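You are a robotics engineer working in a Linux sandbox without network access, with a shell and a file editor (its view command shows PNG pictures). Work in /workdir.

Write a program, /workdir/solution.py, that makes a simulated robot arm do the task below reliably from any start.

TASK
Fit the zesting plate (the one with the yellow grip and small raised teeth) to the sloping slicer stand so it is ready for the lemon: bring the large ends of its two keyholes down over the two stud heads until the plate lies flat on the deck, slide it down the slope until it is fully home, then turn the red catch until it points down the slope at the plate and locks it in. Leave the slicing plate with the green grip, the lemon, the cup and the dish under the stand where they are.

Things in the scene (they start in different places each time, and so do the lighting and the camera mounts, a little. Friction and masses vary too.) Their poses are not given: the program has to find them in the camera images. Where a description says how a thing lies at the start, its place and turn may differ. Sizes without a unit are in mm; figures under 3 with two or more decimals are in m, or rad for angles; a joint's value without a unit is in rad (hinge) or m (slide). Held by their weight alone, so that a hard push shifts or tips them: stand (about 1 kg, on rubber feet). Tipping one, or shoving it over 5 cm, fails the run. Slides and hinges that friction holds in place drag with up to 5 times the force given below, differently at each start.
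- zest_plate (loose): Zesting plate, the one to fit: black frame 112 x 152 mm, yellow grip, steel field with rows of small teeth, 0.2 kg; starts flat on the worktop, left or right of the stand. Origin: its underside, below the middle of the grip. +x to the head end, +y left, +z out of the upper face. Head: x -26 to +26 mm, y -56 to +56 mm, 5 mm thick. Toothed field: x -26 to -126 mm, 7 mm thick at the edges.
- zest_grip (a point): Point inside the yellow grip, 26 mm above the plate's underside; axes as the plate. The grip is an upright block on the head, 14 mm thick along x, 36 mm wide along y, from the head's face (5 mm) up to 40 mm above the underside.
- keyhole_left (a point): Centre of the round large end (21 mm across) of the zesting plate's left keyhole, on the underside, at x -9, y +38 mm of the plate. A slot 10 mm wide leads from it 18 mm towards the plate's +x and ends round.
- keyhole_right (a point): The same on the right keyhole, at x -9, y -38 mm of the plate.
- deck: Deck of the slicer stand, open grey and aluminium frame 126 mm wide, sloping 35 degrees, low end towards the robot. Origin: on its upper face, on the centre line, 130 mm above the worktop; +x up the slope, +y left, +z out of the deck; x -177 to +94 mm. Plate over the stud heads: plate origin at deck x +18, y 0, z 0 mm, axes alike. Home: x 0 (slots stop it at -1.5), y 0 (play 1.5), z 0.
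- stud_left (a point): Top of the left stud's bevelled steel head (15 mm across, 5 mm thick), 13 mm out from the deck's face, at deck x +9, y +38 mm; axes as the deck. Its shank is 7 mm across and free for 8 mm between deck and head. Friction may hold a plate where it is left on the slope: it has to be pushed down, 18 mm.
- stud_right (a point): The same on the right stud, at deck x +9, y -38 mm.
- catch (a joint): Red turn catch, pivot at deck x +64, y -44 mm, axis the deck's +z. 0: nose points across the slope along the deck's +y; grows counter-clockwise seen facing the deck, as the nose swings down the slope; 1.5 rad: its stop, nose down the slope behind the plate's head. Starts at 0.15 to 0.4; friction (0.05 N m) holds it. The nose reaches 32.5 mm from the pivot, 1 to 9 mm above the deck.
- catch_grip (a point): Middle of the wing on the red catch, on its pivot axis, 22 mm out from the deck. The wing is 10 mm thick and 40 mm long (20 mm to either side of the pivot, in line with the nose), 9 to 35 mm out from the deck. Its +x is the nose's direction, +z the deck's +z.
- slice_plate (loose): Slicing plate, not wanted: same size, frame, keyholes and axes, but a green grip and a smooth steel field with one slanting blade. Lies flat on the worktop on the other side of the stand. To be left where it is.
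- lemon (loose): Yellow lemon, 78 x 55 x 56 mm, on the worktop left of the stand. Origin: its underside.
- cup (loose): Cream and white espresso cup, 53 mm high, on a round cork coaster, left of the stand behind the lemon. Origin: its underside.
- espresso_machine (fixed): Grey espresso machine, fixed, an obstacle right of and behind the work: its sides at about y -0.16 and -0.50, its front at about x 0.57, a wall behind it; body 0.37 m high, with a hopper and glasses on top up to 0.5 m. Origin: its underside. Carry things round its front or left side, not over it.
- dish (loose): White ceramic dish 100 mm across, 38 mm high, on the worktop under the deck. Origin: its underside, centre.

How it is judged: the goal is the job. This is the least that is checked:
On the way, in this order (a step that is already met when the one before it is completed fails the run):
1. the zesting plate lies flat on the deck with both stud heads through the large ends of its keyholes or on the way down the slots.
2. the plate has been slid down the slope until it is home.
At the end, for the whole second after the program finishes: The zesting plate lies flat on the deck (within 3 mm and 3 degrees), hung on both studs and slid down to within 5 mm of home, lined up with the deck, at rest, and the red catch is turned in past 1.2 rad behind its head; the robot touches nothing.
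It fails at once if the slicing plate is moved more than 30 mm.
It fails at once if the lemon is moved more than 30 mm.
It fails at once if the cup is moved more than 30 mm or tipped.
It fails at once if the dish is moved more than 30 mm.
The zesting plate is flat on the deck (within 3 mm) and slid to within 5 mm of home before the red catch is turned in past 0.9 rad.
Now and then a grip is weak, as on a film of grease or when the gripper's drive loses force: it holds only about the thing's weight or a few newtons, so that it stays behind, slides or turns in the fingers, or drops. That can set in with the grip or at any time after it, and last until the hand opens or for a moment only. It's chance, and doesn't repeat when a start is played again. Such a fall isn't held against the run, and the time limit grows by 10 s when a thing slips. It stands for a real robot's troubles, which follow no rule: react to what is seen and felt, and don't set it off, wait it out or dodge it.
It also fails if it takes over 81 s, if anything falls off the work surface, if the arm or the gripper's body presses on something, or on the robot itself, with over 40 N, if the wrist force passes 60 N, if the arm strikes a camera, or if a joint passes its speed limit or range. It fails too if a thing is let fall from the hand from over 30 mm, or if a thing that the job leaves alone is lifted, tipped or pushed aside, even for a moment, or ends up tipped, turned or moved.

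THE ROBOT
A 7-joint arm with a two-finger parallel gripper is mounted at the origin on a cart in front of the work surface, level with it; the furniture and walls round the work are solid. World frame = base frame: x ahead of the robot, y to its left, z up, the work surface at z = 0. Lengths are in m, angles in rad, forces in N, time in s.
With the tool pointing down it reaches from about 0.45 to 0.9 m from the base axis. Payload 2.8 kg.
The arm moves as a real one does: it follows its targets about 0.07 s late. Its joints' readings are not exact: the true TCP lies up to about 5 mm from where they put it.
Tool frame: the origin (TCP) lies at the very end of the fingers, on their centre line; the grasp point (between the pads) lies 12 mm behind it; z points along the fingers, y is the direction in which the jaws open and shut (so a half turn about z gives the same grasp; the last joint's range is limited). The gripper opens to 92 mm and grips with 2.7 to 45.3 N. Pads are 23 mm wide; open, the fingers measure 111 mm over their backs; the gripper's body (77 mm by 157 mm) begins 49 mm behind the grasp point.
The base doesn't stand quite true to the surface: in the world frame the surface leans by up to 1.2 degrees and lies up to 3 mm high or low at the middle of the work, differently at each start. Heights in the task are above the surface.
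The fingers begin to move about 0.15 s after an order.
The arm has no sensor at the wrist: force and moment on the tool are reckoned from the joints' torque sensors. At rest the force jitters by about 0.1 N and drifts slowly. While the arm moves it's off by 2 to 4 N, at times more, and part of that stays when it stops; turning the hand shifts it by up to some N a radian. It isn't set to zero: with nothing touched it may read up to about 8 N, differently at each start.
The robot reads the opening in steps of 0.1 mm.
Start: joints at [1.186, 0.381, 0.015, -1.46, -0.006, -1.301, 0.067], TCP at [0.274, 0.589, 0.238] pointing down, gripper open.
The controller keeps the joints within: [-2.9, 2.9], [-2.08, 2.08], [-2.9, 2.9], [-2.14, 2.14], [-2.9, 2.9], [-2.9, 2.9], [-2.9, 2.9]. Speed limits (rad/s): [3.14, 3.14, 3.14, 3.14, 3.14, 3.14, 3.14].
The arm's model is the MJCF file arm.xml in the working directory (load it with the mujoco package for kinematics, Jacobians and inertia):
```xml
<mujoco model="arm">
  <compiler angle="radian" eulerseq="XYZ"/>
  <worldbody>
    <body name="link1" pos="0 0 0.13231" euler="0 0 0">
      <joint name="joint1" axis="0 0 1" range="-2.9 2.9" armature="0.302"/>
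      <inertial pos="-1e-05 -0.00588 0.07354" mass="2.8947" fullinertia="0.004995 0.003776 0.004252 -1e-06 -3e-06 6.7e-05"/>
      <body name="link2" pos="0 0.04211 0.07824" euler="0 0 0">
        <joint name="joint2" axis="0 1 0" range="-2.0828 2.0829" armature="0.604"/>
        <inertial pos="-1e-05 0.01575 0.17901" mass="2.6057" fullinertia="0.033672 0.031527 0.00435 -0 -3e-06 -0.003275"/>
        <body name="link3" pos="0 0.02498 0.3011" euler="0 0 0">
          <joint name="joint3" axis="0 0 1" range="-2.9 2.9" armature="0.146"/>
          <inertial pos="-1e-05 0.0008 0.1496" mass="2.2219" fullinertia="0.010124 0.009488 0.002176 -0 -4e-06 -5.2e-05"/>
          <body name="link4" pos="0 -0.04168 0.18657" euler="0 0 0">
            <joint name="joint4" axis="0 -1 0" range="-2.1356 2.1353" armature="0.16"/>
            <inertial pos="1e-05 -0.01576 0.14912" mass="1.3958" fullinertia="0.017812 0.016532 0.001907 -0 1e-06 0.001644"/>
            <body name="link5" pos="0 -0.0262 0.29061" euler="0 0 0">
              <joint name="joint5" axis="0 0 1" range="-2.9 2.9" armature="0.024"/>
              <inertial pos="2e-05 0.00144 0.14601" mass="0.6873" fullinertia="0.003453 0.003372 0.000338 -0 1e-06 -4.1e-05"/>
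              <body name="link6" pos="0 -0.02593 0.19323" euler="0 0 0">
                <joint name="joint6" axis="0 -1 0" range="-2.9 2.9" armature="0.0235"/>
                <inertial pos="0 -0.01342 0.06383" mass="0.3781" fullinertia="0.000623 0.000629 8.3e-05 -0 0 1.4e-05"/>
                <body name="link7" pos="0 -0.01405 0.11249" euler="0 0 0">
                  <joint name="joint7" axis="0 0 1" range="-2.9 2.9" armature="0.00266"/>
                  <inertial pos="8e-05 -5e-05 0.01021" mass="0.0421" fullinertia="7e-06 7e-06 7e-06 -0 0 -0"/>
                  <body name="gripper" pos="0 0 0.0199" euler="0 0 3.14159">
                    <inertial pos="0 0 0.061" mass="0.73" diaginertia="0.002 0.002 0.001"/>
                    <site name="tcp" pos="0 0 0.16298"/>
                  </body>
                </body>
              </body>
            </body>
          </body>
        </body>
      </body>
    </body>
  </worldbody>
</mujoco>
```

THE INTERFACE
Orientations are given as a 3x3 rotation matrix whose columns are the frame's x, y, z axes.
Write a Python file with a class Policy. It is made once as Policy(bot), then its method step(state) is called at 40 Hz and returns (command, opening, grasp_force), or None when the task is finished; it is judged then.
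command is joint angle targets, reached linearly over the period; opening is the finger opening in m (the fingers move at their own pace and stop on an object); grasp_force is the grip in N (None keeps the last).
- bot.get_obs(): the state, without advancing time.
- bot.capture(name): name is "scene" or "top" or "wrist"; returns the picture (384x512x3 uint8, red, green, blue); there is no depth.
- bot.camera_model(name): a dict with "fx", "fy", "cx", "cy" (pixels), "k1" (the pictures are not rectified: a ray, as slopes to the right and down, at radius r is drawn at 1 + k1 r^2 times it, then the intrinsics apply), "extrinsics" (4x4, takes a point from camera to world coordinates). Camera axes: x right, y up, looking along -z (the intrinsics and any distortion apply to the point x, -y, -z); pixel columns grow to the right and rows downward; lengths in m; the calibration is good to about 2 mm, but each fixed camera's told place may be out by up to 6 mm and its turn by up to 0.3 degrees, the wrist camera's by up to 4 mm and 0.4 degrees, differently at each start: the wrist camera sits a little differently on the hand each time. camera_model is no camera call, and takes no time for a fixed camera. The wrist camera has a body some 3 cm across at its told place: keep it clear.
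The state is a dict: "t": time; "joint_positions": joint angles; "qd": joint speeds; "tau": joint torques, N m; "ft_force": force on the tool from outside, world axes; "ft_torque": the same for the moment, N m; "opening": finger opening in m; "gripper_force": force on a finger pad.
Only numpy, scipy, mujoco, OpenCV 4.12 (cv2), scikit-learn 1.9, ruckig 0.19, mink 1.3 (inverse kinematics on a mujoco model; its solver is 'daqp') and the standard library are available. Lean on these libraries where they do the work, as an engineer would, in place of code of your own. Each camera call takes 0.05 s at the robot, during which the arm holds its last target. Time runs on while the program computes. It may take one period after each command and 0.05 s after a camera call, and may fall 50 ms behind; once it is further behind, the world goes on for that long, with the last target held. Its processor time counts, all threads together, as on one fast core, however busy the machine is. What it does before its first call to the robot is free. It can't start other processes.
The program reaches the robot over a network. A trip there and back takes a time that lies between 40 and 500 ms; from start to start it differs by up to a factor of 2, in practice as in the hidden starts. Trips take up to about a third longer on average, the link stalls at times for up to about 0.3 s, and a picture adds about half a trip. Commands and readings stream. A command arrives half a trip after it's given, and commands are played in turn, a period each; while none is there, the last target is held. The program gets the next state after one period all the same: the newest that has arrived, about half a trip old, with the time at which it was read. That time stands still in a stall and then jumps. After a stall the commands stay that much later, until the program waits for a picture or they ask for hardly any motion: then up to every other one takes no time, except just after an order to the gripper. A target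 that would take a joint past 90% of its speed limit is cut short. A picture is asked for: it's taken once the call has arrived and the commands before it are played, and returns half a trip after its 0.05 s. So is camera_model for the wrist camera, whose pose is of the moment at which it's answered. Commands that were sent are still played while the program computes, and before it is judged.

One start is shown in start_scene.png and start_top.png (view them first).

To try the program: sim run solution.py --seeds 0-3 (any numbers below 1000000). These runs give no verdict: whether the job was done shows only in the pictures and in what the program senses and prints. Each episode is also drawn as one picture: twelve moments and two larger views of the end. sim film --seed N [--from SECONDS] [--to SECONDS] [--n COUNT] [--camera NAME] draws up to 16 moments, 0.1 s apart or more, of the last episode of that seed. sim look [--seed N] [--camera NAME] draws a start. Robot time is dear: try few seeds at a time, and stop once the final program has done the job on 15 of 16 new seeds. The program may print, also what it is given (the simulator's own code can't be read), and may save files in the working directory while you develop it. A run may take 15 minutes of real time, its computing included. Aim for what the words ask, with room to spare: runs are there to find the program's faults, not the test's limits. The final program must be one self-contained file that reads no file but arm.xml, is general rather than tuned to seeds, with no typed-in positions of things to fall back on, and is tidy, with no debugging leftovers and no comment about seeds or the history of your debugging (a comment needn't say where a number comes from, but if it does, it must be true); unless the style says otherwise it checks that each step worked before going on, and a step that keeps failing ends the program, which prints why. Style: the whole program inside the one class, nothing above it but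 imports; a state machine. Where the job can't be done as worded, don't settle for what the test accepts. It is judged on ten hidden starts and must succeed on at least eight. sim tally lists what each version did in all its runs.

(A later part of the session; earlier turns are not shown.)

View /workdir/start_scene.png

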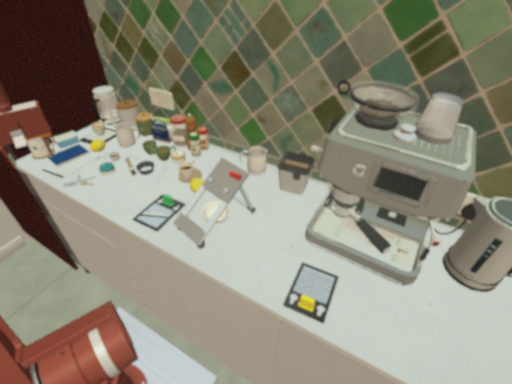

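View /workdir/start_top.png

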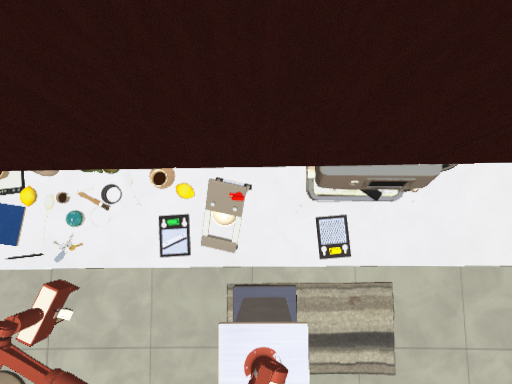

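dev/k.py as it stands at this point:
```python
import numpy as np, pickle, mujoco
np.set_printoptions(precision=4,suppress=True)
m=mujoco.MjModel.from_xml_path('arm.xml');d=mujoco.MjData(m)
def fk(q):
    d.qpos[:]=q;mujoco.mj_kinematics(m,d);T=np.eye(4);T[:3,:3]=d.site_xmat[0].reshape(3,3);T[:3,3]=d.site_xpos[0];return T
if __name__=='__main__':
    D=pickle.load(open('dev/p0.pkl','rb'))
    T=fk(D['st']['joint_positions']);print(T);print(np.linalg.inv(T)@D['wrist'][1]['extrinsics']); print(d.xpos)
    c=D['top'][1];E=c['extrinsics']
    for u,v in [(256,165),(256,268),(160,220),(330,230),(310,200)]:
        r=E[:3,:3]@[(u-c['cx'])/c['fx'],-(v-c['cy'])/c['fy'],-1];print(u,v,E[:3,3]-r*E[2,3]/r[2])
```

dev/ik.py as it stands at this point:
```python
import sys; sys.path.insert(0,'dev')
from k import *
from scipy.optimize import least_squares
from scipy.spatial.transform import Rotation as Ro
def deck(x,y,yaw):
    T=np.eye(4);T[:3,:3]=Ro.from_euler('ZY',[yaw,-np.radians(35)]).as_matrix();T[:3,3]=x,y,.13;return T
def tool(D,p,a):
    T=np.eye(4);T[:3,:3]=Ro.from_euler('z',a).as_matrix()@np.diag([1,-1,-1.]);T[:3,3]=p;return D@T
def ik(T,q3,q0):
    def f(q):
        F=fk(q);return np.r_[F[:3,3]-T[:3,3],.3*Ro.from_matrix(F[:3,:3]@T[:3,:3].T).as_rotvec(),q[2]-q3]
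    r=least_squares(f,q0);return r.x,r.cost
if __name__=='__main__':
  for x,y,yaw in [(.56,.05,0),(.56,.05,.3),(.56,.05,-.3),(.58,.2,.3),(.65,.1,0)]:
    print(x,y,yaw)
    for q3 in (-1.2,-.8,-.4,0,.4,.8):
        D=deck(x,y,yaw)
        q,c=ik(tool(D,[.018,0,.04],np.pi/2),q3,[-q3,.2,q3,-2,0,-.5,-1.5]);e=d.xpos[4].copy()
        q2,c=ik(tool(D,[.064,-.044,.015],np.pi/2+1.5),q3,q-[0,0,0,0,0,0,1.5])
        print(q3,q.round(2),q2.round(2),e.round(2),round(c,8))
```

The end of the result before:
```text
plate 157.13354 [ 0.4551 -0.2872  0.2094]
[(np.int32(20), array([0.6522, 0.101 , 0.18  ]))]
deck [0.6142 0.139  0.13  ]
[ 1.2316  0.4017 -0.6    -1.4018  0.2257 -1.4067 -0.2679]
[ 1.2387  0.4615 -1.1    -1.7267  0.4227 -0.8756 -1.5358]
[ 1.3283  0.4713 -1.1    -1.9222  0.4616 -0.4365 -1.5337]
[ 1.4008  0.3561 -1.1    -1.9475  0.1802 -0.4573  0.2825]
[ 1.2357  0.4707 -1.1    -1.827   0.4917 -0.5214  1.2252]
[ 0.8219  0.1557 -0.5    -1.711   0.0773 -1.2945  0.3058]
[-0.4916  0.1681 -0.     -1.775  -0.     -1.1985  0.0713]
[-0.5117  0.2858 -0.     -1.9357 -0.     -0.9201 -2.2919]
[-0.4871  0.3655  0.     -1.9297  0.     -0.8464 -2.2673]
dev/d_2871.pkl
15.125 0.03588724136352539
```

```bash
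cd /workdir; sim run dev/p1.py --seeds 0-3
```

```text
seed 0: ran (20.28 s)
  peaks (forces smoothed over 0.04 s; joint_speed as a share of its limit): {'wrist_N': 1.63, 'joint_speed': 0.58}
  printed:
    plate 156.93076 [ 0.4551 -0.2872  0.2094]
    [(np.int32(16), array([0.6501, 0.0953, 0.18  ]))]
    deck [0.6121 0.1333 0.13  ]
    [ 1.2316  0.4017 -0.6    -1.4018  0.2257 -1.4067 -0.2679]
    [ 1.2371  0.4504 -1.1    -1.7353  0.4136 -0.8717 -1.5377]
    [ 1.3259  0.4591 -1.1    -1.9311  0.4507 -0.4317 -1.5341]
    [ 1.4002  0.3411 -1.1    -1.9571  0.1595 -0.4535  0.2913]
    [ 1.2328  0.4599 -1.1    -1.835   0.4845 -0.5176  1.2213]
    [ 0.8126  0.1521 -0.5    -1.7145  0.0756 -1.2941  0.2968]
    [-0.4916  0.1681 -0.     -1.775  -0.     -1.1985  0.0713]
    [-0.5117  0.2858 -0.     -1.9357 -0.     -0.9201 -2.2919]
    [-0.4871  0.3655  0.     -1.9297  0.     -0.8464 -2.2673]
    dev/d_2871.pkl
seed 1: ran (18.07 s)
  peaks (forces smoothed over 0.04 s; joint_speed as a share of its limit): {'wrist_N': 1.65, 'joint_speed': 0.59}
  printed:
    plate 142.5857 [0.4449 0.3753 6.1436]
    [(np.int32(54), array([0.6847, 0.0336, 0.18  ]))]
    deck [0.6467 0.0716 0.13  ]
    [ 1.2316  0.4017 -0.6    -1.4018  0.2257 -1.4067 -0.2679]
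    [ 1.0537  0.5114 -1.1    -1.6785  0.5427 -0.9055 -1.7522]
    [ 1.1269  0.5125 -1.1    -1.8678  0.7313 -0.49   -1.9045]
    [ 1.19    0.4082 -1.1    -1.8896  0.4967 -0.4862 -0.1354]
    [ 1.0384  0.5238 -1.1    -1.7659  0.7291 -0.5811  0.9069]
    [ 0.7032  0.1217 -0.5    -1.7432  0.0606 -1.2919  0.1896]
    [ 0.7648  0.2695  0.     -1.6499 -0.     -1.2222  0.064 ]
    [ 0.7987  0.3639  0.     -1.8264 -0.     -0.9513 -0.6325]
    [ 0.7709  0.4375  0.     -1.8204 -0.     -0.8837 -0.6603]
    dev/d_3753.pkl
seed 2: ran (18.78 s)
  peaks (forces smoothed over 0.04 s; joint_speed as a share of its limit): {'wrist_N': 1.62, 'joint_speed': 0.59}
  printed:
    plate 172.78284 [ 0.4228 -0.2966  2.7227]
    [(np.int32(33), array([0.6828, 0.0288, 0.18  ]))]
    deck [0.6448 0.0668 0.13  ]
    [ 1.2316  0.4017 -0.6    -1.4018  0.2257 -1.4067 -0.2679]
    [ 1.0503  0.5041 -1.1    -1.6846  0.5383 -0.903  -1.7573]
    [ 1.1224  0.5045 -1.1    -1.8737  0.7297 -0.4878 -1.9127]
    [ 1.1864  0.3989 -1.1    -1.8957  0.4904 -0.4836 -0.139 ]
    [ 1.0337  0.5169 -1.1    -1.7713  0.7284 -0.5796  0.8982]
    [ 0.6942  0.1201 -0.5    -1.7448  0.0598 -1.2918  0.1807]
    [-0.507   0.1781 -0.     -1.7631 -0.     -1.2004  0.1048]
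    [-0.5285  0.3068 -0.     -1.9069 -0.     -0.9279  1.4612]
    [-0.5328  0.3296  0.     -1.9822 -0.     -0.8298  1.4569]
    dev/d_2966.pkl
seed 3: ran (13.45 s)
  peaks (forces smoothed over 0.04 s; joint_speed as a share of its limit): {'wrist_N': 2.95, 'joint_speed': 0.6}
  printed:
    plate 135.35803 [ 0.4868 -0.2879  4.6077]
    [(np.int32(55), array([0.5938, 0.0075, 0.18  ]))]
    deck [0.5558 0.0455 0.13  ]
    [ 1.2316  0.4017 -0.6    -1.4018  0.2257 -1.4067 -0.2679]
    [ 1.2848  0.163  -1.1    -1.9112  0.0988 -0.814  -1.4108]
    [ 1.361   0.1293 -1.1    -2.1338 -0.1539 -0.3651 -1.1442]
    skip
    [ 1.5015 -0.1219 -1.1    -2.1668 -0.657  -0.5384  0.8604]
    skip
    [ 1.2506  0.1788 -1.1    -2.0111  0.0953 -0.4476  1.4043]
    [ 0.6531  0.1142 -0.5    -1.7502  0.0569 -1.2915  0.1402]
    [-0.4927  0.1688 -0.     -1.7742 -0.     -1.1987  0.0413]
    [-0.4282  0.3441 -0.     -1.8546 -0.     -0.9428 -0.3234]
    dev/d_2878.pkl
seed 0 drawn, picture: /workdir/pics/film_5_0.png
seed 1 drawn, picture: /workdir/pics/film_5_1.png
seed 2 drawn, picture: /workdir/pics/film_5_2.png
seed 3 drawn, picture: /workdir/pics/film_5_3.png
4 run
```

```bash
cd /workdir; cat > dev/show.py <<'E'
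import sys; sys.path.insert(0,'dev')
from k import *
import cv2
rows=[]
for f in ['2871','3753','2966','2878']:
    pics,log=pickle.load(open(f'dev/d_{f}.pkl','rb'))
    d_={p[0]:p for p in pics}
    for tag,img,cam,o,q in pics:
        if tag in('top','scene'):continue
        M=np.linalg.inv(fk(o['joint_positions']))@cam['extrinsics']
        print(f,tag,round(o['t'],2),M[:3,3]*1e3,M[:3,2],M[0,0],(o['joint_positions']-q)*1e3,o['ft_force'].round(1))
    print({k:v for k,v in cam.items() if k!='extrinsics'})
    rows.append(np.hstack([d_[t][1][...,::-1] if t in d_ else np.zeros((384,512,3),np.uint8) for t in ['s1','s2','s4','p1']]))
cv2.imwrite('dev/m.png',np.vstack(rows))
print(np.std([s['joint_positions'] for s,r in log[-8:]],0))
E
python dev/show.py
```

View /workdir/dev/m.png

View /workdir/pics/film_5_3.png

```text
2871 w0 0.84 [  67.4652  -11.826  -142.6337] [ 0.2603  0.001  -0.9655] -0.0006057966487070721 [ 0.0291 -0.0109 -0.0025  0.0798  0.017  -0.012  -0.0107] [ 2.2  1.7 -4.6]
2871 s1 4.6 [  67.3181  -11.8215 -142.6353] [ 0.2604  0.0008 -0.9655] -0.0007986976195824608 [ 2.7953  0.1531  0.3059  0.2435  0.2426 -0.4112  0.0568] [-2.6  2.5 -7.1]
2871 s2 6.28 [  67.1116  -11.7426 -142.4919] [ 0.2608  0.0011 -0.9654] -0.0010826463606562354 [ 1.3948 -0.139  -0.4933  0.1424 -0.0006  0.0083 -0.0788] [-0.9  4.3 -7.2]
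2871 s3 8.72 [  67.4175  -12.0041 -142.6307] [ 0.2604  0.0012 -0.9655] -0.00038903952821759845 [-0.0257  0.127  -0.3635 -0.0892  0.1121  0.104   0.0734] [ 7.1 -3.9  0.7]
2871 s4 10.67 [  67.9021  -11.7591 -142.5946] [ 0.2597  0.0011 -0.9657] -0.0014628064382491805 [ 1.5781 -0.1648  0.4422 -0.1933 -0.1411 -0.1575 -0.5694] [  5.1 -13.2  -1.6]
2871 p1 17.21 [  67.4434  -11.7916 -142.6252] [ 0.2604  0.0009 -0.9655] -0.0009392126708344428 [ 0.0271  0.3804  0.0286 -0.1798 -0.1377 -0.4286 -0.6967] [-3.3  2.  -5.1]
2871 p2 18.73 [  67.4616  -11.8325 -142.6381] [ 0.2603  0.001  -0.9655] -0.0006061569700327153 [ 0.1059  0.6467 -0.3158 -0.0048 -0.162  -2.8953  0.0222] [-4.6  2.2 -5.3]
{'fx': 373.8155987519034, 'fy': 373.8155987519034, 'cx': 251.0423911222269, 'cy': 192.81889979239423, 'k1': 0.003715223193325506}
3753 w0 0.65 [  67.4667  -11.8281 -142.6302] [ 0.2603  0.001  -0.9655] -0.0006006692462400628 [-0.0276 -0.0084 -0.023   0.095  -0.132  -0.0119  0.0078] [ 0.3 -3.4 -1. ]
3753 s1 4.5 [  67.4323  -11.88   -142.5988] [ 0.2603  0.0011 -0.9655] -0.0006604917241847644 [ 1.1508  0.1915  0.3034  0.2289  0.2526 -0.0824  0.0261] [-0.9 -1.2 -0.7]
3753 s2 6.07 [  67.416   -11.9465 -142.5929] [ 0.2604  0.0011 -0.9655] -0.0006557152502681957 [ 0.0053 -0.0296 -0.6587  0.2042 -0.0192 -0.0152 -0.0567] [-3.4 -1.5  1.4]
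3753 s3 8.38 [  67.4715  -11.8487 -142.6492] [ 0.2603  0.0011 -0.9655] -0.000581496856355256 [ 0.1351  0.1494 -0.1293 -0.0597  0.1004  0.014  -0.0169] [-7.2 -4.5 -2.6]
3753 s4 10.28 [  67.7209  -11.801  -142.6349] [ 0.2599  0.0011 -0.9656] -0.0011040056505974027 [ 1.5301 -0.1659  0.4284 -0.2406 -0.0683  0.0615 -0.5795] [-9.   1.6 -5.6]
3753 p1 15.22 [  67.4566  -11.8813 -142.57  ] [ 0.2603  0.001  -0.9655] -0.0007987582789185853 [-0.0185  0.5289  0.0456  0.2749 -0.2128 -0.2658 -0.6271] [ 1.6 -2.7 -0.8]
3753 p2 16.57 [  67.4926  -11.9732 -142.6114] [ 0.2606  0.0012 -0.9655] -0.0004552613332281645 [ 0.3596  0.6531 -0.1398 -0.0216  0.0012  0.9262 -0.1484] [ 1.5 -1.5 -0.8]
{'fx': 373.8155987519034, 'fy': 373.8155987519034, 'cx': 251.0423911222269, 'cy': 192.81889979239423, 'k1': 0.003715223193325506}
2966 w0 0.67 [  67.4658  -11.8331 -142.6393] [ 0.2603  0.001  -0.9655] -0.0006015100445295651 [-0.0097 -0.0193 -0.0025  0.0705 -0.051  -0.0579 -0.0016] [-0.  -0.6 -4.4]
2966 s1 4.4 [  67.4487  -11.8837 -142.5743] [ 0.2603  0.0009 -0.9655] -0.0005464596030674951 [ 1.1535  0.2387  0.2102  0.3144  0.2459 -0.4592  0.0988] [ 1.6 -0.4 -1.6]
2966 s2 5.97 [  67.546   -11.8432 -142.6391] [ 0.2602  0.0009 -0.9656] -0.00048526766948271986 [ 1.9545 -0.2593 -0.3803  0.0246 -0.0339  0.1195 -0.034 ] [-1.3  0.  -2. ]
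2966 s3 8.23 [  67.4677  -11.8784 -142.6734] [ 0.2602  0.0011 -0.9655] -0.0005390402935623016 [-0.0558  0.1758 -0.4994 -0.0002  0.103  -0.0154 -0.0234] [-2.7 -2.4 -4.7]
2966 s4 10.12 [  67.4303  -11.8769 -142.6189] [ 0.2602  0.001  -0.9655] -0.000723161058704351 [ 1.8017 -0.179  -0.0232 -0.2413 -0.1038  0.088  -0.6122] [-3.9 -1.7 -7.6]
2966 p1 15.89 [  67.4926  -11.8644 -142.6362] [ 0.2602  0.0011 -0.9655] -0.0003890472582134167 [ 0.0516  0.5123  0.0318 -0.1785 -0.1553 -0.4123  0.6733] [-4.6  2.4 -2.8]
2966 p2 17.32 [  67.4685  -11.8357 -142.6342] [ 0.2603  0.001  -0.9655] -0.000604816241208066 [-0.0707  0.1133 -0.0425 -0.2359 -0.1825  0.4793 -0.0595] [-4.9 -0.6 -4.5]
{'fx': 373.8155987519034, 'fy': 373.8155987519034, 'cx': 251.0423911222269, 'cy': 192.81889979239423, 'k1': 0.003715223193325506}
2878 w0 0.52 [  67.4659  -11.8323 -142.6364] [ 0.2603  0.001  -0.9655] -0.0006011001624206527 [-0.005  -0.014  -0.005   0.0773 -0.0218 -0.0442 -0.0009] [1.3 0.9 2.2]
2878 s1 4.02 [  67.434   -11.8612 -142.6231] [ 0.2601  0.0009 -0.9656] -0.0006078588902339746 [ 0.5085  0.2756 -0.4479  0.3023  0.1613 -0.5333  0.0893] [-0.2  1.8 -0.6]
2878 s4 6.82 [  67.3342  -11.8548 -142.5855] [ 0.2604  0.0009 -0.9655] -0.0005933230814173476 [ 0.0428 -0.1123 -0.418  -0.0711 -0.0534 -0.0136 -0.6344] [-0.2 -1.6  2.3]
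2878 p1 12.02 [  67.4877  -11.877  -142.6358] [ 0.2603  0.0009 -0.9655] -0.0005207150166815566 [-0.0827  0.727   0.0307 -0.1479 -0.5805  0.0746 -0.5099] [ 1.  -1.7 -0.5]
{'fx': 373.8155987519034, 'fy': 373.8155987519034, 'cx': 251.0423911222269, 'cy': 192.81889979239423, 'k1': 0.003715223193325506}
[0.0004 0.     0.     0.     0.     0.0001 0.0001]
```

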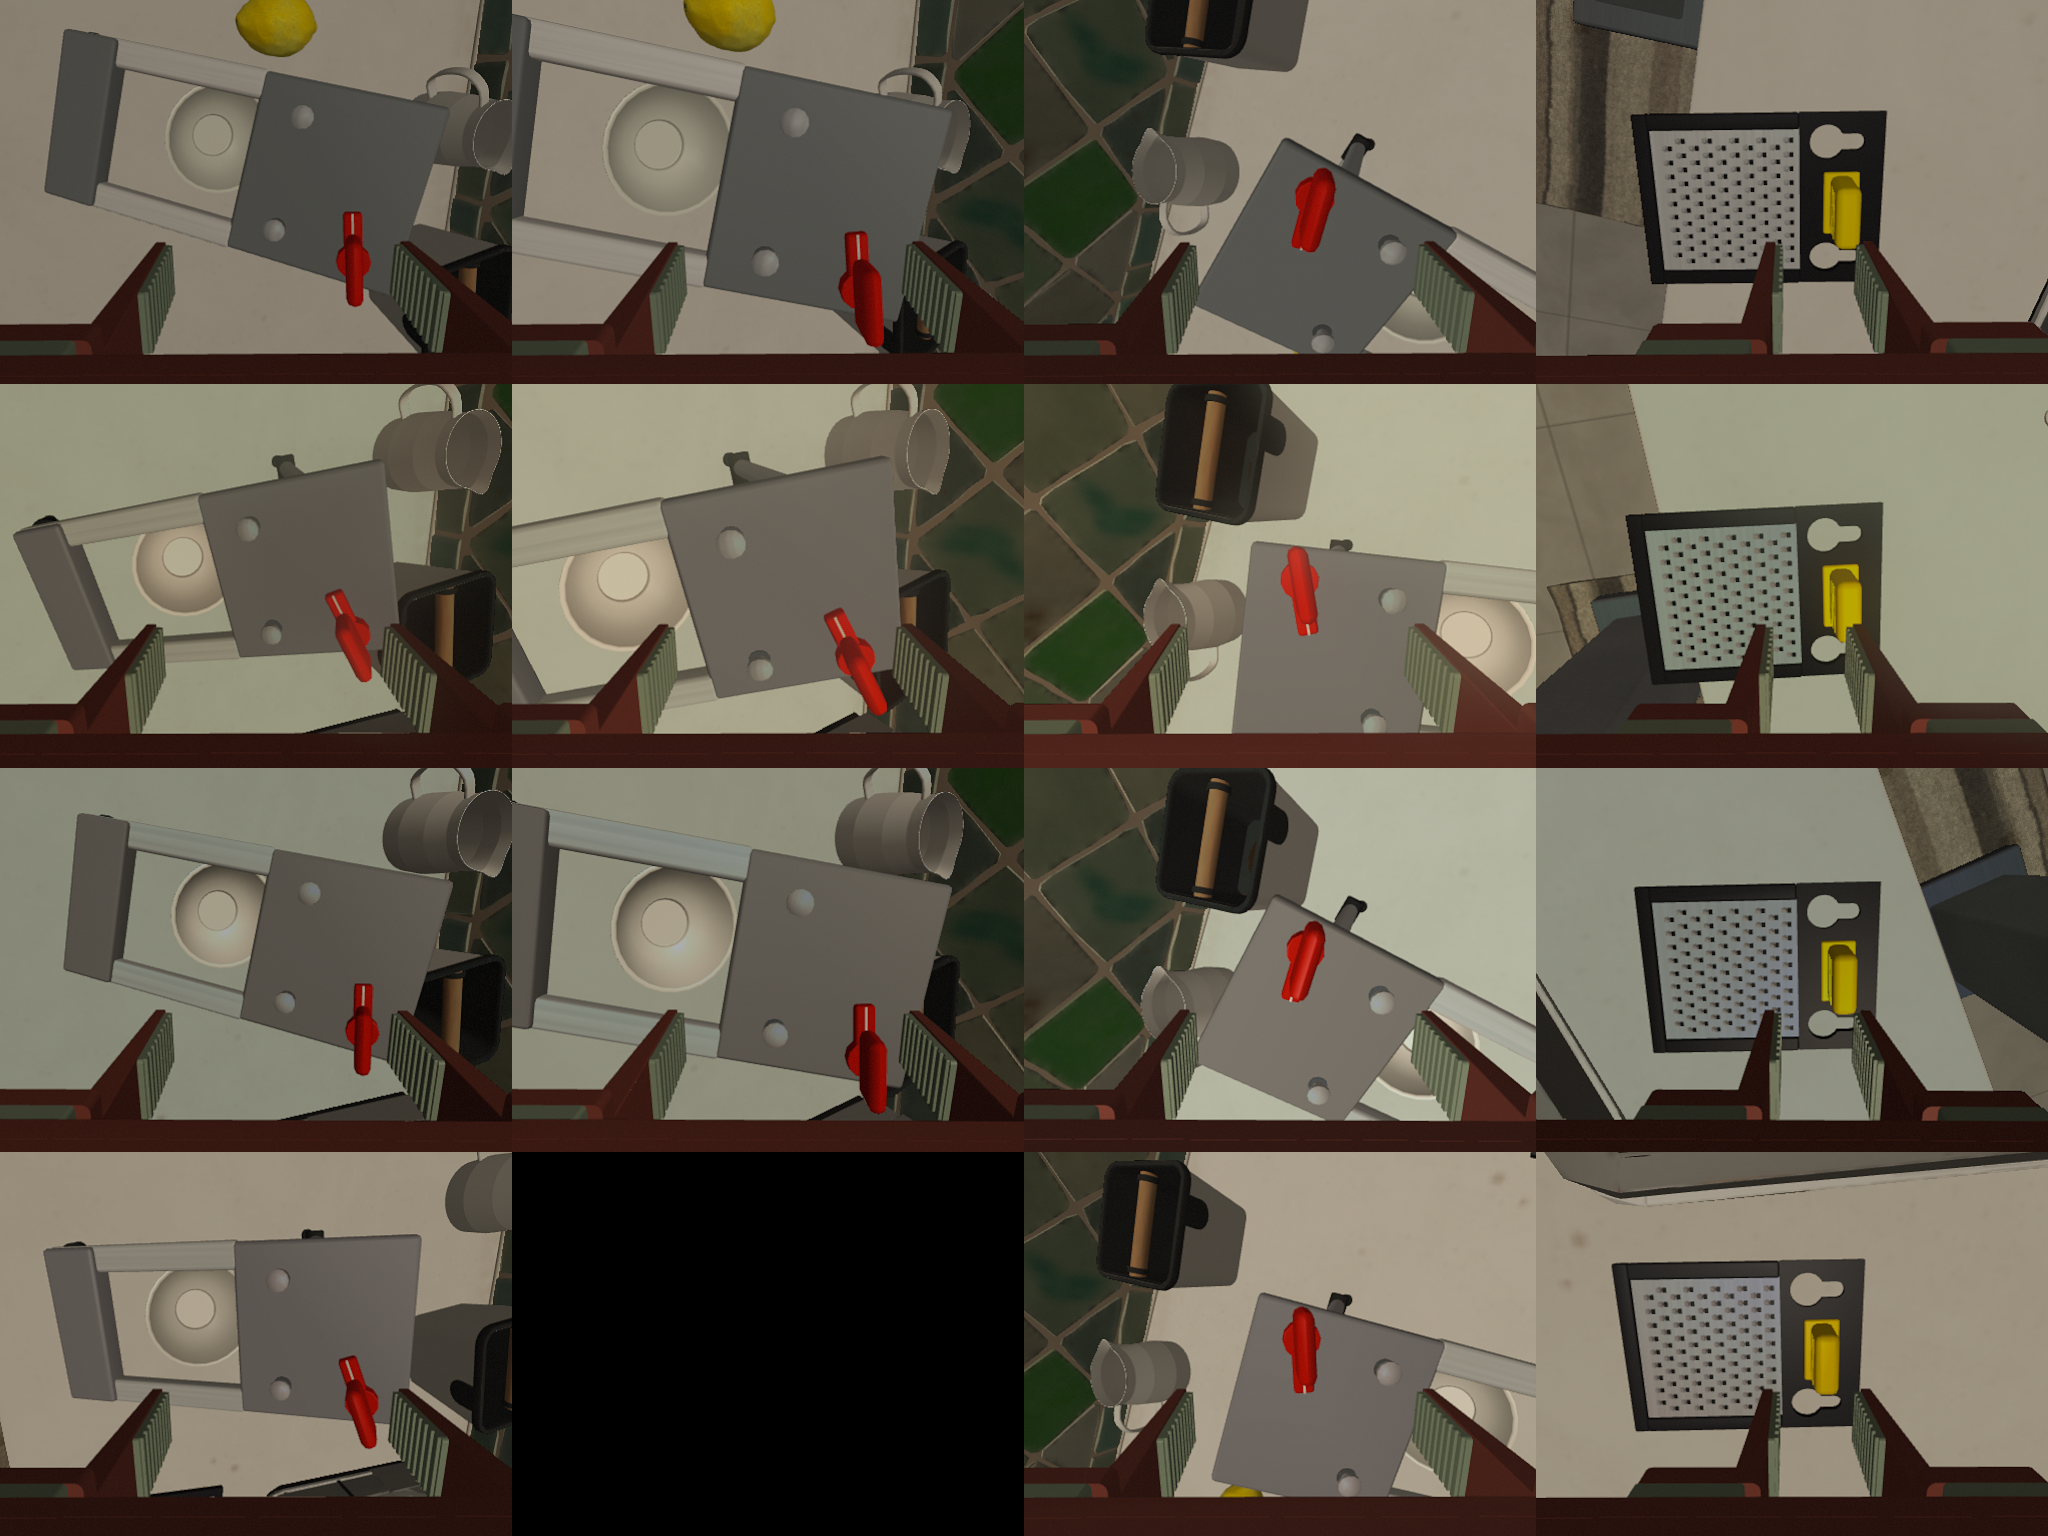

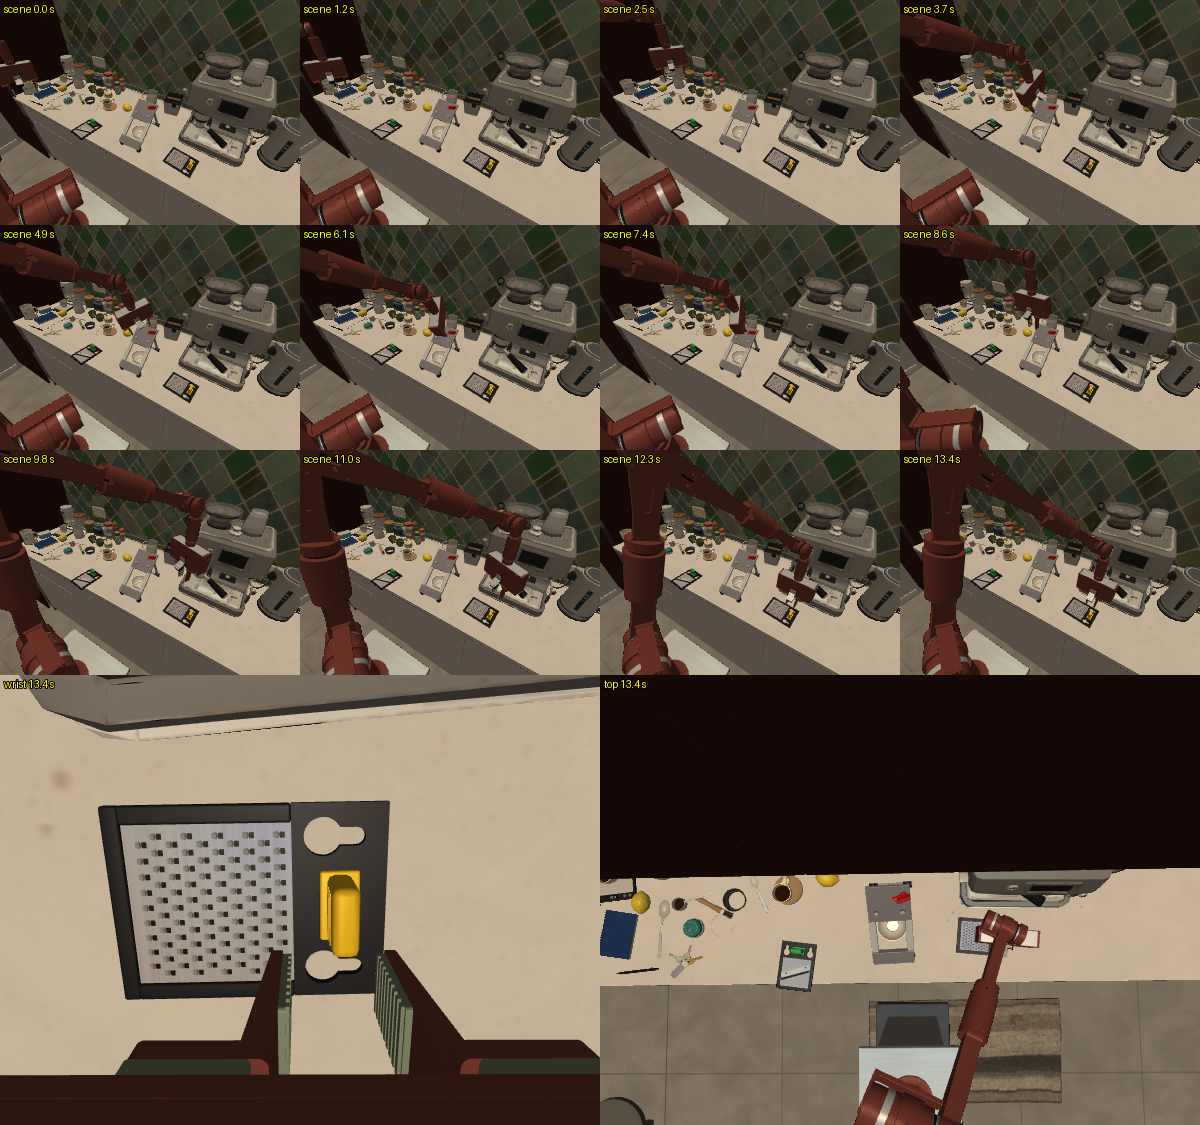

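```bash
cd /workdir; cat > dev/ik2.py <<'E'
import sys; sys.path.insert(0,'dev')
from ik import *
for x,y,yaw in [(.55,.03,0),(.55,.03,.3),(.55,.03,-.3),(.66,.15,0.3)]:
  for a in (1,-1):
    print(x,y,yaw,a)
    D=deck(x,y,yaw);q=np.array([1,.2,-1,-2,0,-.5,-1.5*a])
    for q3 in (-1.,-1.2,-1.3,-1.4,-1.5,-1.6):
        q,c=ik(tool(D,[.018,0,.05],a*np.pi/2),q3,q);e=d.xpos[4].copy()
        q2,c2=ik(tool(D,[0,0,.014],a*np.pi/2),q3,q)
        print(q3,q.round(2),q2.round(2),e.round(2),round(c+c2,8))
E
python dev/ik2.py
python - <<'E'
import pickle,cv2,numpy as np
a={p[0]:p[1] for p in pickle.load(open('dev/d_2871.pkl','rb'))[0]}
b={p[0]:p[1] for p in pickle.load(open('dev/d_3753.pkl','rb'))[0]}
f=lambda i:cv2.resize(i[...,::-1],None,fx=2,fy=2,interpolation=cv2.INTER_CUBIC)
cv2.imwrite('dev/m.png',np.vstack([np.hstack([f(a['s2']),f(a['s3'])]),np.hstack([f(a['p2']),f(b['s3'])])]))
E
```

View /workdir/dev/m.png

```text
0.55 0.03 0 1
-1.0 [ 1.22  0.11 -1.   -2.15 -0.16 -0.34 -1.18] [ 1.14  0.27 -1.   -2.14  0.38 -0.27 -1.67] [-0.04  0.03  0.7 ] 0.0
-1.2 [ 1.37  0.24 -1.2  -2.11  0.22 -0.35 -1.51] [ 1.24  0.44 -1.2  -2.09  0.9  -0.37 -2.13] [-0.04  0.08  0.69] 0.0
-1.3 [ 1.4   0.36 -1.3  -2.08  0.58 -0.4  -1.82] [ 1.27  0.56 -1.3  -2.08  1.13 -0.48 -2.32] [-0.03  0.14  0.68] 0.0
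-1.4 [ 1.39  0.51 -1.4  -2.06  0.94 -0.51 -2.13] [ 1.27  0.71 -1.4  -2.07  1.34 -0.62 -2.46] [-0.02  0.21  0.66] 0.0
-1.5 [ 1.35  0.7  -1.5  -2.04  1.22 -0.67 -2.35] [ 1.25  0.89 -1.5  -2.07  1.5  -0.79 -2.55] [-0.    0.29  0.61] 0.0
-1.6 [ 1.29  0.9  -1.6  -2.04  1.43 -0.87 -2.48] [ 1.21  1.08 -1.6  -2.07  1.64 -0.99 -2.6 ] [0.03 0.36 0.55] 0.0
0.55 0.03 0 -1
-1.0 [ 1.22  0.11 -1.   -2.15 -0.16 -0.34  1.96] [ 1.14  0.27 -1.   -2.14  0.38 -0.27  1.47] [-0.04  0.03  0.7 ] 0.0
-1.2 [ 1.37  0.24 -1.2  -2.11  0.22 -0.35  1.63] [ 1.24  0.44 -1.2  -2.09  0.9  -0.37  1.01] [-0.04  0.08  0.69] 0.0
-1.3 [ 1.4   0.36 -1.3  -2.08  0.58 -0.4   1.32] [ 1.27  0.56 -1.3  -2.08  1.13 -0.48  0.82] [-0.03  0.14  0.68] 0.0
-1.4 [ 1.39  0.51 -1.4  -2.06  0.94 -0.51  1.01] [ 1.27  0.71 -1.4  -2.07  1.34 -0.62  0.68] [-0.02  0.21  0.66] 0.0
-1.5 [ 1.35  0.7  -1.5  -2.04  1.22 -0.67  0.8 ] [ 1.25  0.89 -1.5  -2.07  1.5  -0.79  0.59] [-0.    0.29  0.61] 0.0
-1.6 [ 1.29  0.9  -1.6  -2.04  1.43 -0.87  0.66] [ 1.21  1.08 -1.6  -2.07  1.64 -0.99  0.54] [0.03 0.36 0.55] 0.0
0.55 0.03 0.3 1
-1.0 [ 1.04  0.14 -1.   -2.07  0.59 -0.45 -2.26] [ 0.96  0.29 -1.   -2.08  0.98 -0.47 -2.62] [-0.02  0.05  0.7 ] 0.0
-1.2 [ 1.17  0.27 -1.2  -2.05  0.86 -0.52 -2.47] [ 1.07  0.45 -1.2  -2.06  1.22 -0.61 -2.79] [-0.01  0.11  0.69] 0.0
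-1.3 [ 1.2   0.38 -1.3  -2.04  1.04 -0.61 -2.61] [ 1.1   0.57 -1.3  -2.05  1.36 -0.72 -2.87] [-0.    0.15  0.68] 0.0
-1.4 [ 1.2   0.53 -1.4  -2.03  1.23 -0.74 -2.74] [ 1.11  0.72 -1.4  -2.05  1.49 -0.86 -2.94] [0.02 0.22 0.65] 0.0
-1.5 [ 1.18  0.7  -1.5  -2.02  1.4  -0.91 -2.85] [ 1.09  0.89 -1.5  -2.05  1.62 -1.04 -2.98] [0.05 0.29 0.61] 0.0
-1.6 [ 1.13  0.9  -1.6  -2.02  1.56 -1.11 -2.92] [ 1.06  1.08 -1.6  -2.05  1.73 -1.23 -3.  ] [0.09 0.35 0.55] 0.0
0.55 0.03 0.3 -1
-1.0 [ 1.04  0.14 -1.   -2.07  0.59 -0.45  0.88] [ 0.96  0.29 -1.   -2.08  0.98 -0.47  0.52] [-0.02  0.05  0.7 ] 0.0
-1.2 [ 1.17  0.27 -1.2  -2.05  0.86 -0.52  0.67] [ 1.07  0.45 -1.2  -2.06  1.22 -0.61  0.35] [-0.01  0.11  0.69] 0.0
-1.3 [ 1.2   0.38 -1.3  -2.04  1.04 -0.61  0.53] [ 1.1   0.57 -1.3  -2.05  1.36 -0.72  0.27] [-0.    0.15  0.68] 0.0
-1.4 [ 1.2   0.53 -1.4  -2.03  1.23 -0.74  0.4 ] [ 1.11  0.72 -1.4  -2.05  1.49 -0.86  0.2 ] [0.02 0.22 0.65] 0.0
-1.5 [ 1.18  0.7  -1.5  -2.02  1.4  -0.91  0.29] [ 1.09  0.89 -1.5  -2.05  1.62 -1.04  0.16] [0.05 0.29 0.61] 0.0
-1.6 [ 1.13  0.9  -1.6  -2.02  1.56 -1.11  0.23] [ 1.06  1.08 -1.6  -2.05  1.73 -1.23  0.15] [0.09 0.35 0.55] 0.0
0.55 0.03 -0.3 1
-1.0 [ 1.31  0.18 -1.   -2.14 -0.49 -0.45 -0.53] [ 1.25  0.34 -1.   -2.16 -0.24 -0.3  -0.71] [-0.03  0.06  0.7 ] 0.0
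-1.2 [ 1.45  0.34 -1.2  -2.11 -0.09 -0.4  -0.84] [ 1.35  0.53 -1.2  -2.09  0.45 -0.34 -1.32] [-0.04  0.13  0.68] 0.0
-1.3 [ 1.47  0.48 -1.3  -2.07  0.29 -0.42 -1.18] [ 1.37  0.66 -1.3  -2.06  0.8  -0.42 -1.63] [-0.04  0.19  0.66] 0.0
-1.4 [ 1.46  0.64 -1.4  -2.04  0.69 -0.49 -1.53] [ 1.36  0.81 -1.4  -2.05  1.09 -0.53 -1.86] [-0.03  0.26  0.63] 0.0
-1.5 [ 1.43  0.81 -1.5  -2.02  1.02 -0.61 -1.8 ] [ 1.34  0.97 -1.5  -2.04  1.31 -0.69 -2.02] [-0.02  0.33  0.58] 0.0
-1.6 [ 1.38  0.99 -1.6  -2.01  1.26 -0.78 -1.97] [ 1.3   1.15 -1.6  -2.04  1.48 -0.86 -2.11] [0.01 0.39 0.51] 0.0
0.55 0.03 -0.3 -1
-1.0 [ 1.31  0.18 -1.   -2.14 -0.49 -0.45  2.61] [ 1.25  0.34 -1.   -2.16 -0.24 -0.3   2.43] [-0.03  0.06  0.7 ] 0.0
-1.2 [ 1.45  0.34 -1.2  -2.11 -0.09 -0.4   2.3 ] [ 1.35  0.53 -1.2  -2.09  0.45 -0.34  1.82] [-0.04  0.13  0.68] 0.0
-1.3 [ 1.47  0.48 -1.3  -2.07  0.29 -0.42  1.96] [ 1.37  0.66 -1.3  -2.06  0.8  -0.42  1.51] [-0.04  0.19  0.66] 0.0
-1.4 [ 1.46  0.64 -1.4  -2.04  0.69 -0.49  1.61] [ 1.36  0.81 -1.4  -2.05  1.09 -0.53  1.28] [-0.03  0.26  0.63] 0.0
-1.5 [ 1.43  0.81 -1.5  -2.02  1.02 -0.61  1.34] [ 1.34  0.97 -1.5  -2.04  1.31 -0.69  1.13] [-0.02  0.33  0.58] 0.0
-1.6 [ 1.38  0.99 -1.6  -2.01  1.26 -0.78  1.17] [ 1.3   1.15 -1.6  -2.04  1.48 -0.86  1.03] [0.01 0.39 0.51] 0.0
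0.66 0.15 0.3 1
-1.0 [ 1.05  0.53 -1.   -1.8   0.95 -0.57 -2.31] [ 1.02  0.61 -1.   -1.81  1.14 -0.57 -2.47] [0.07 0.21 0.65] 0.0
-1.2 [ 1.13  0.69 -1.2  -1.78  1.2  -0.71 -2.47] [ 1.1   0.79 -1.2  -1.79  1.37 -0.73 -2.59] [0.07 0.28 0.61] 0.0
-1.3 [ 1.15  0.79 -1.3  -1.77  1.33 -0.81 -2.53] [ 1.12  0.89 -1.3  -1.79  1.48 -0.84 -2.63] [0.08 0.31 0.58] 0.0
-1.4 [ 1.16  0.9  -1.4  -1.77  1.45 -0.92 -2.58] [ 1.13  1.01 -1.4  -1.79  1.59 -0.95 -2.65] [0.09 0.35 0.54] 0.0
-1.5 [ 1.15  1.03 -1.5  -1.77  1.57 -1.04 -2.61] [ 1.12  1.13 -1.5  -1.79  1.7  -1.08 -2.66] [0.1  0.39 0.5 ] 0.0
-1.6 [ 1.13  1.16 -1.6  -1.77  1.68 -1.18 -2.62] [ 1.11  1.26 -1.6  -1.79  1.8  -1.21 -2.66] [0.12 0.42 0.44] 0.0
0.66 0.15 0.3 -1
-1.0 [ 1.05  0.53 -1.   -1.8   0.95 -0.57  0.83] [ 1.02  0.61 -1.   -1.81  1.14 -0.57  0.67] [0.07 0.21 0.65] 0.0
-1.2 [ 1.13  0.69 -1.2  -1.78  1.2  -0.71  0.67] [ 1.1   0.79 -1.2  -1.79  1.37 -0.73  0.55] [0.07 0.28 0.61] 0.0
-1.3 [ 1.15  0.79 -1.3  -1.77  1.33 -0.81  0.61] [ 1.12  0.89 -1.3  -1.79  1.48 -0.84  0.51] [0.08 0.31 0.58] 0.0
-1.4 [ 1.16  0.9  -1.4  -1.77  1.45 -0.92  0.57] [ 1.13  1.01 -1.4  -1.79  1.59 -0.95  0.49] [0.09 0.35 0.54] 0.0
-1.5 [ 1.15  1.03 -1.5  -1.77  1.57 -1.04  0.53] [ 1.12  1.13 -1.5  -1.79  1.7  -1.08  0.48] [0.1  0.39 0.5 ] 0.0
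-1.6 [ 1.13  1.16 -1.6  -1.77  1.68 -1.18  0.52] [ 1.11  1.26 -1.6  -1.79  1.8  -1.21  0.48] [0.12 0.42 0.44] 0.0
```

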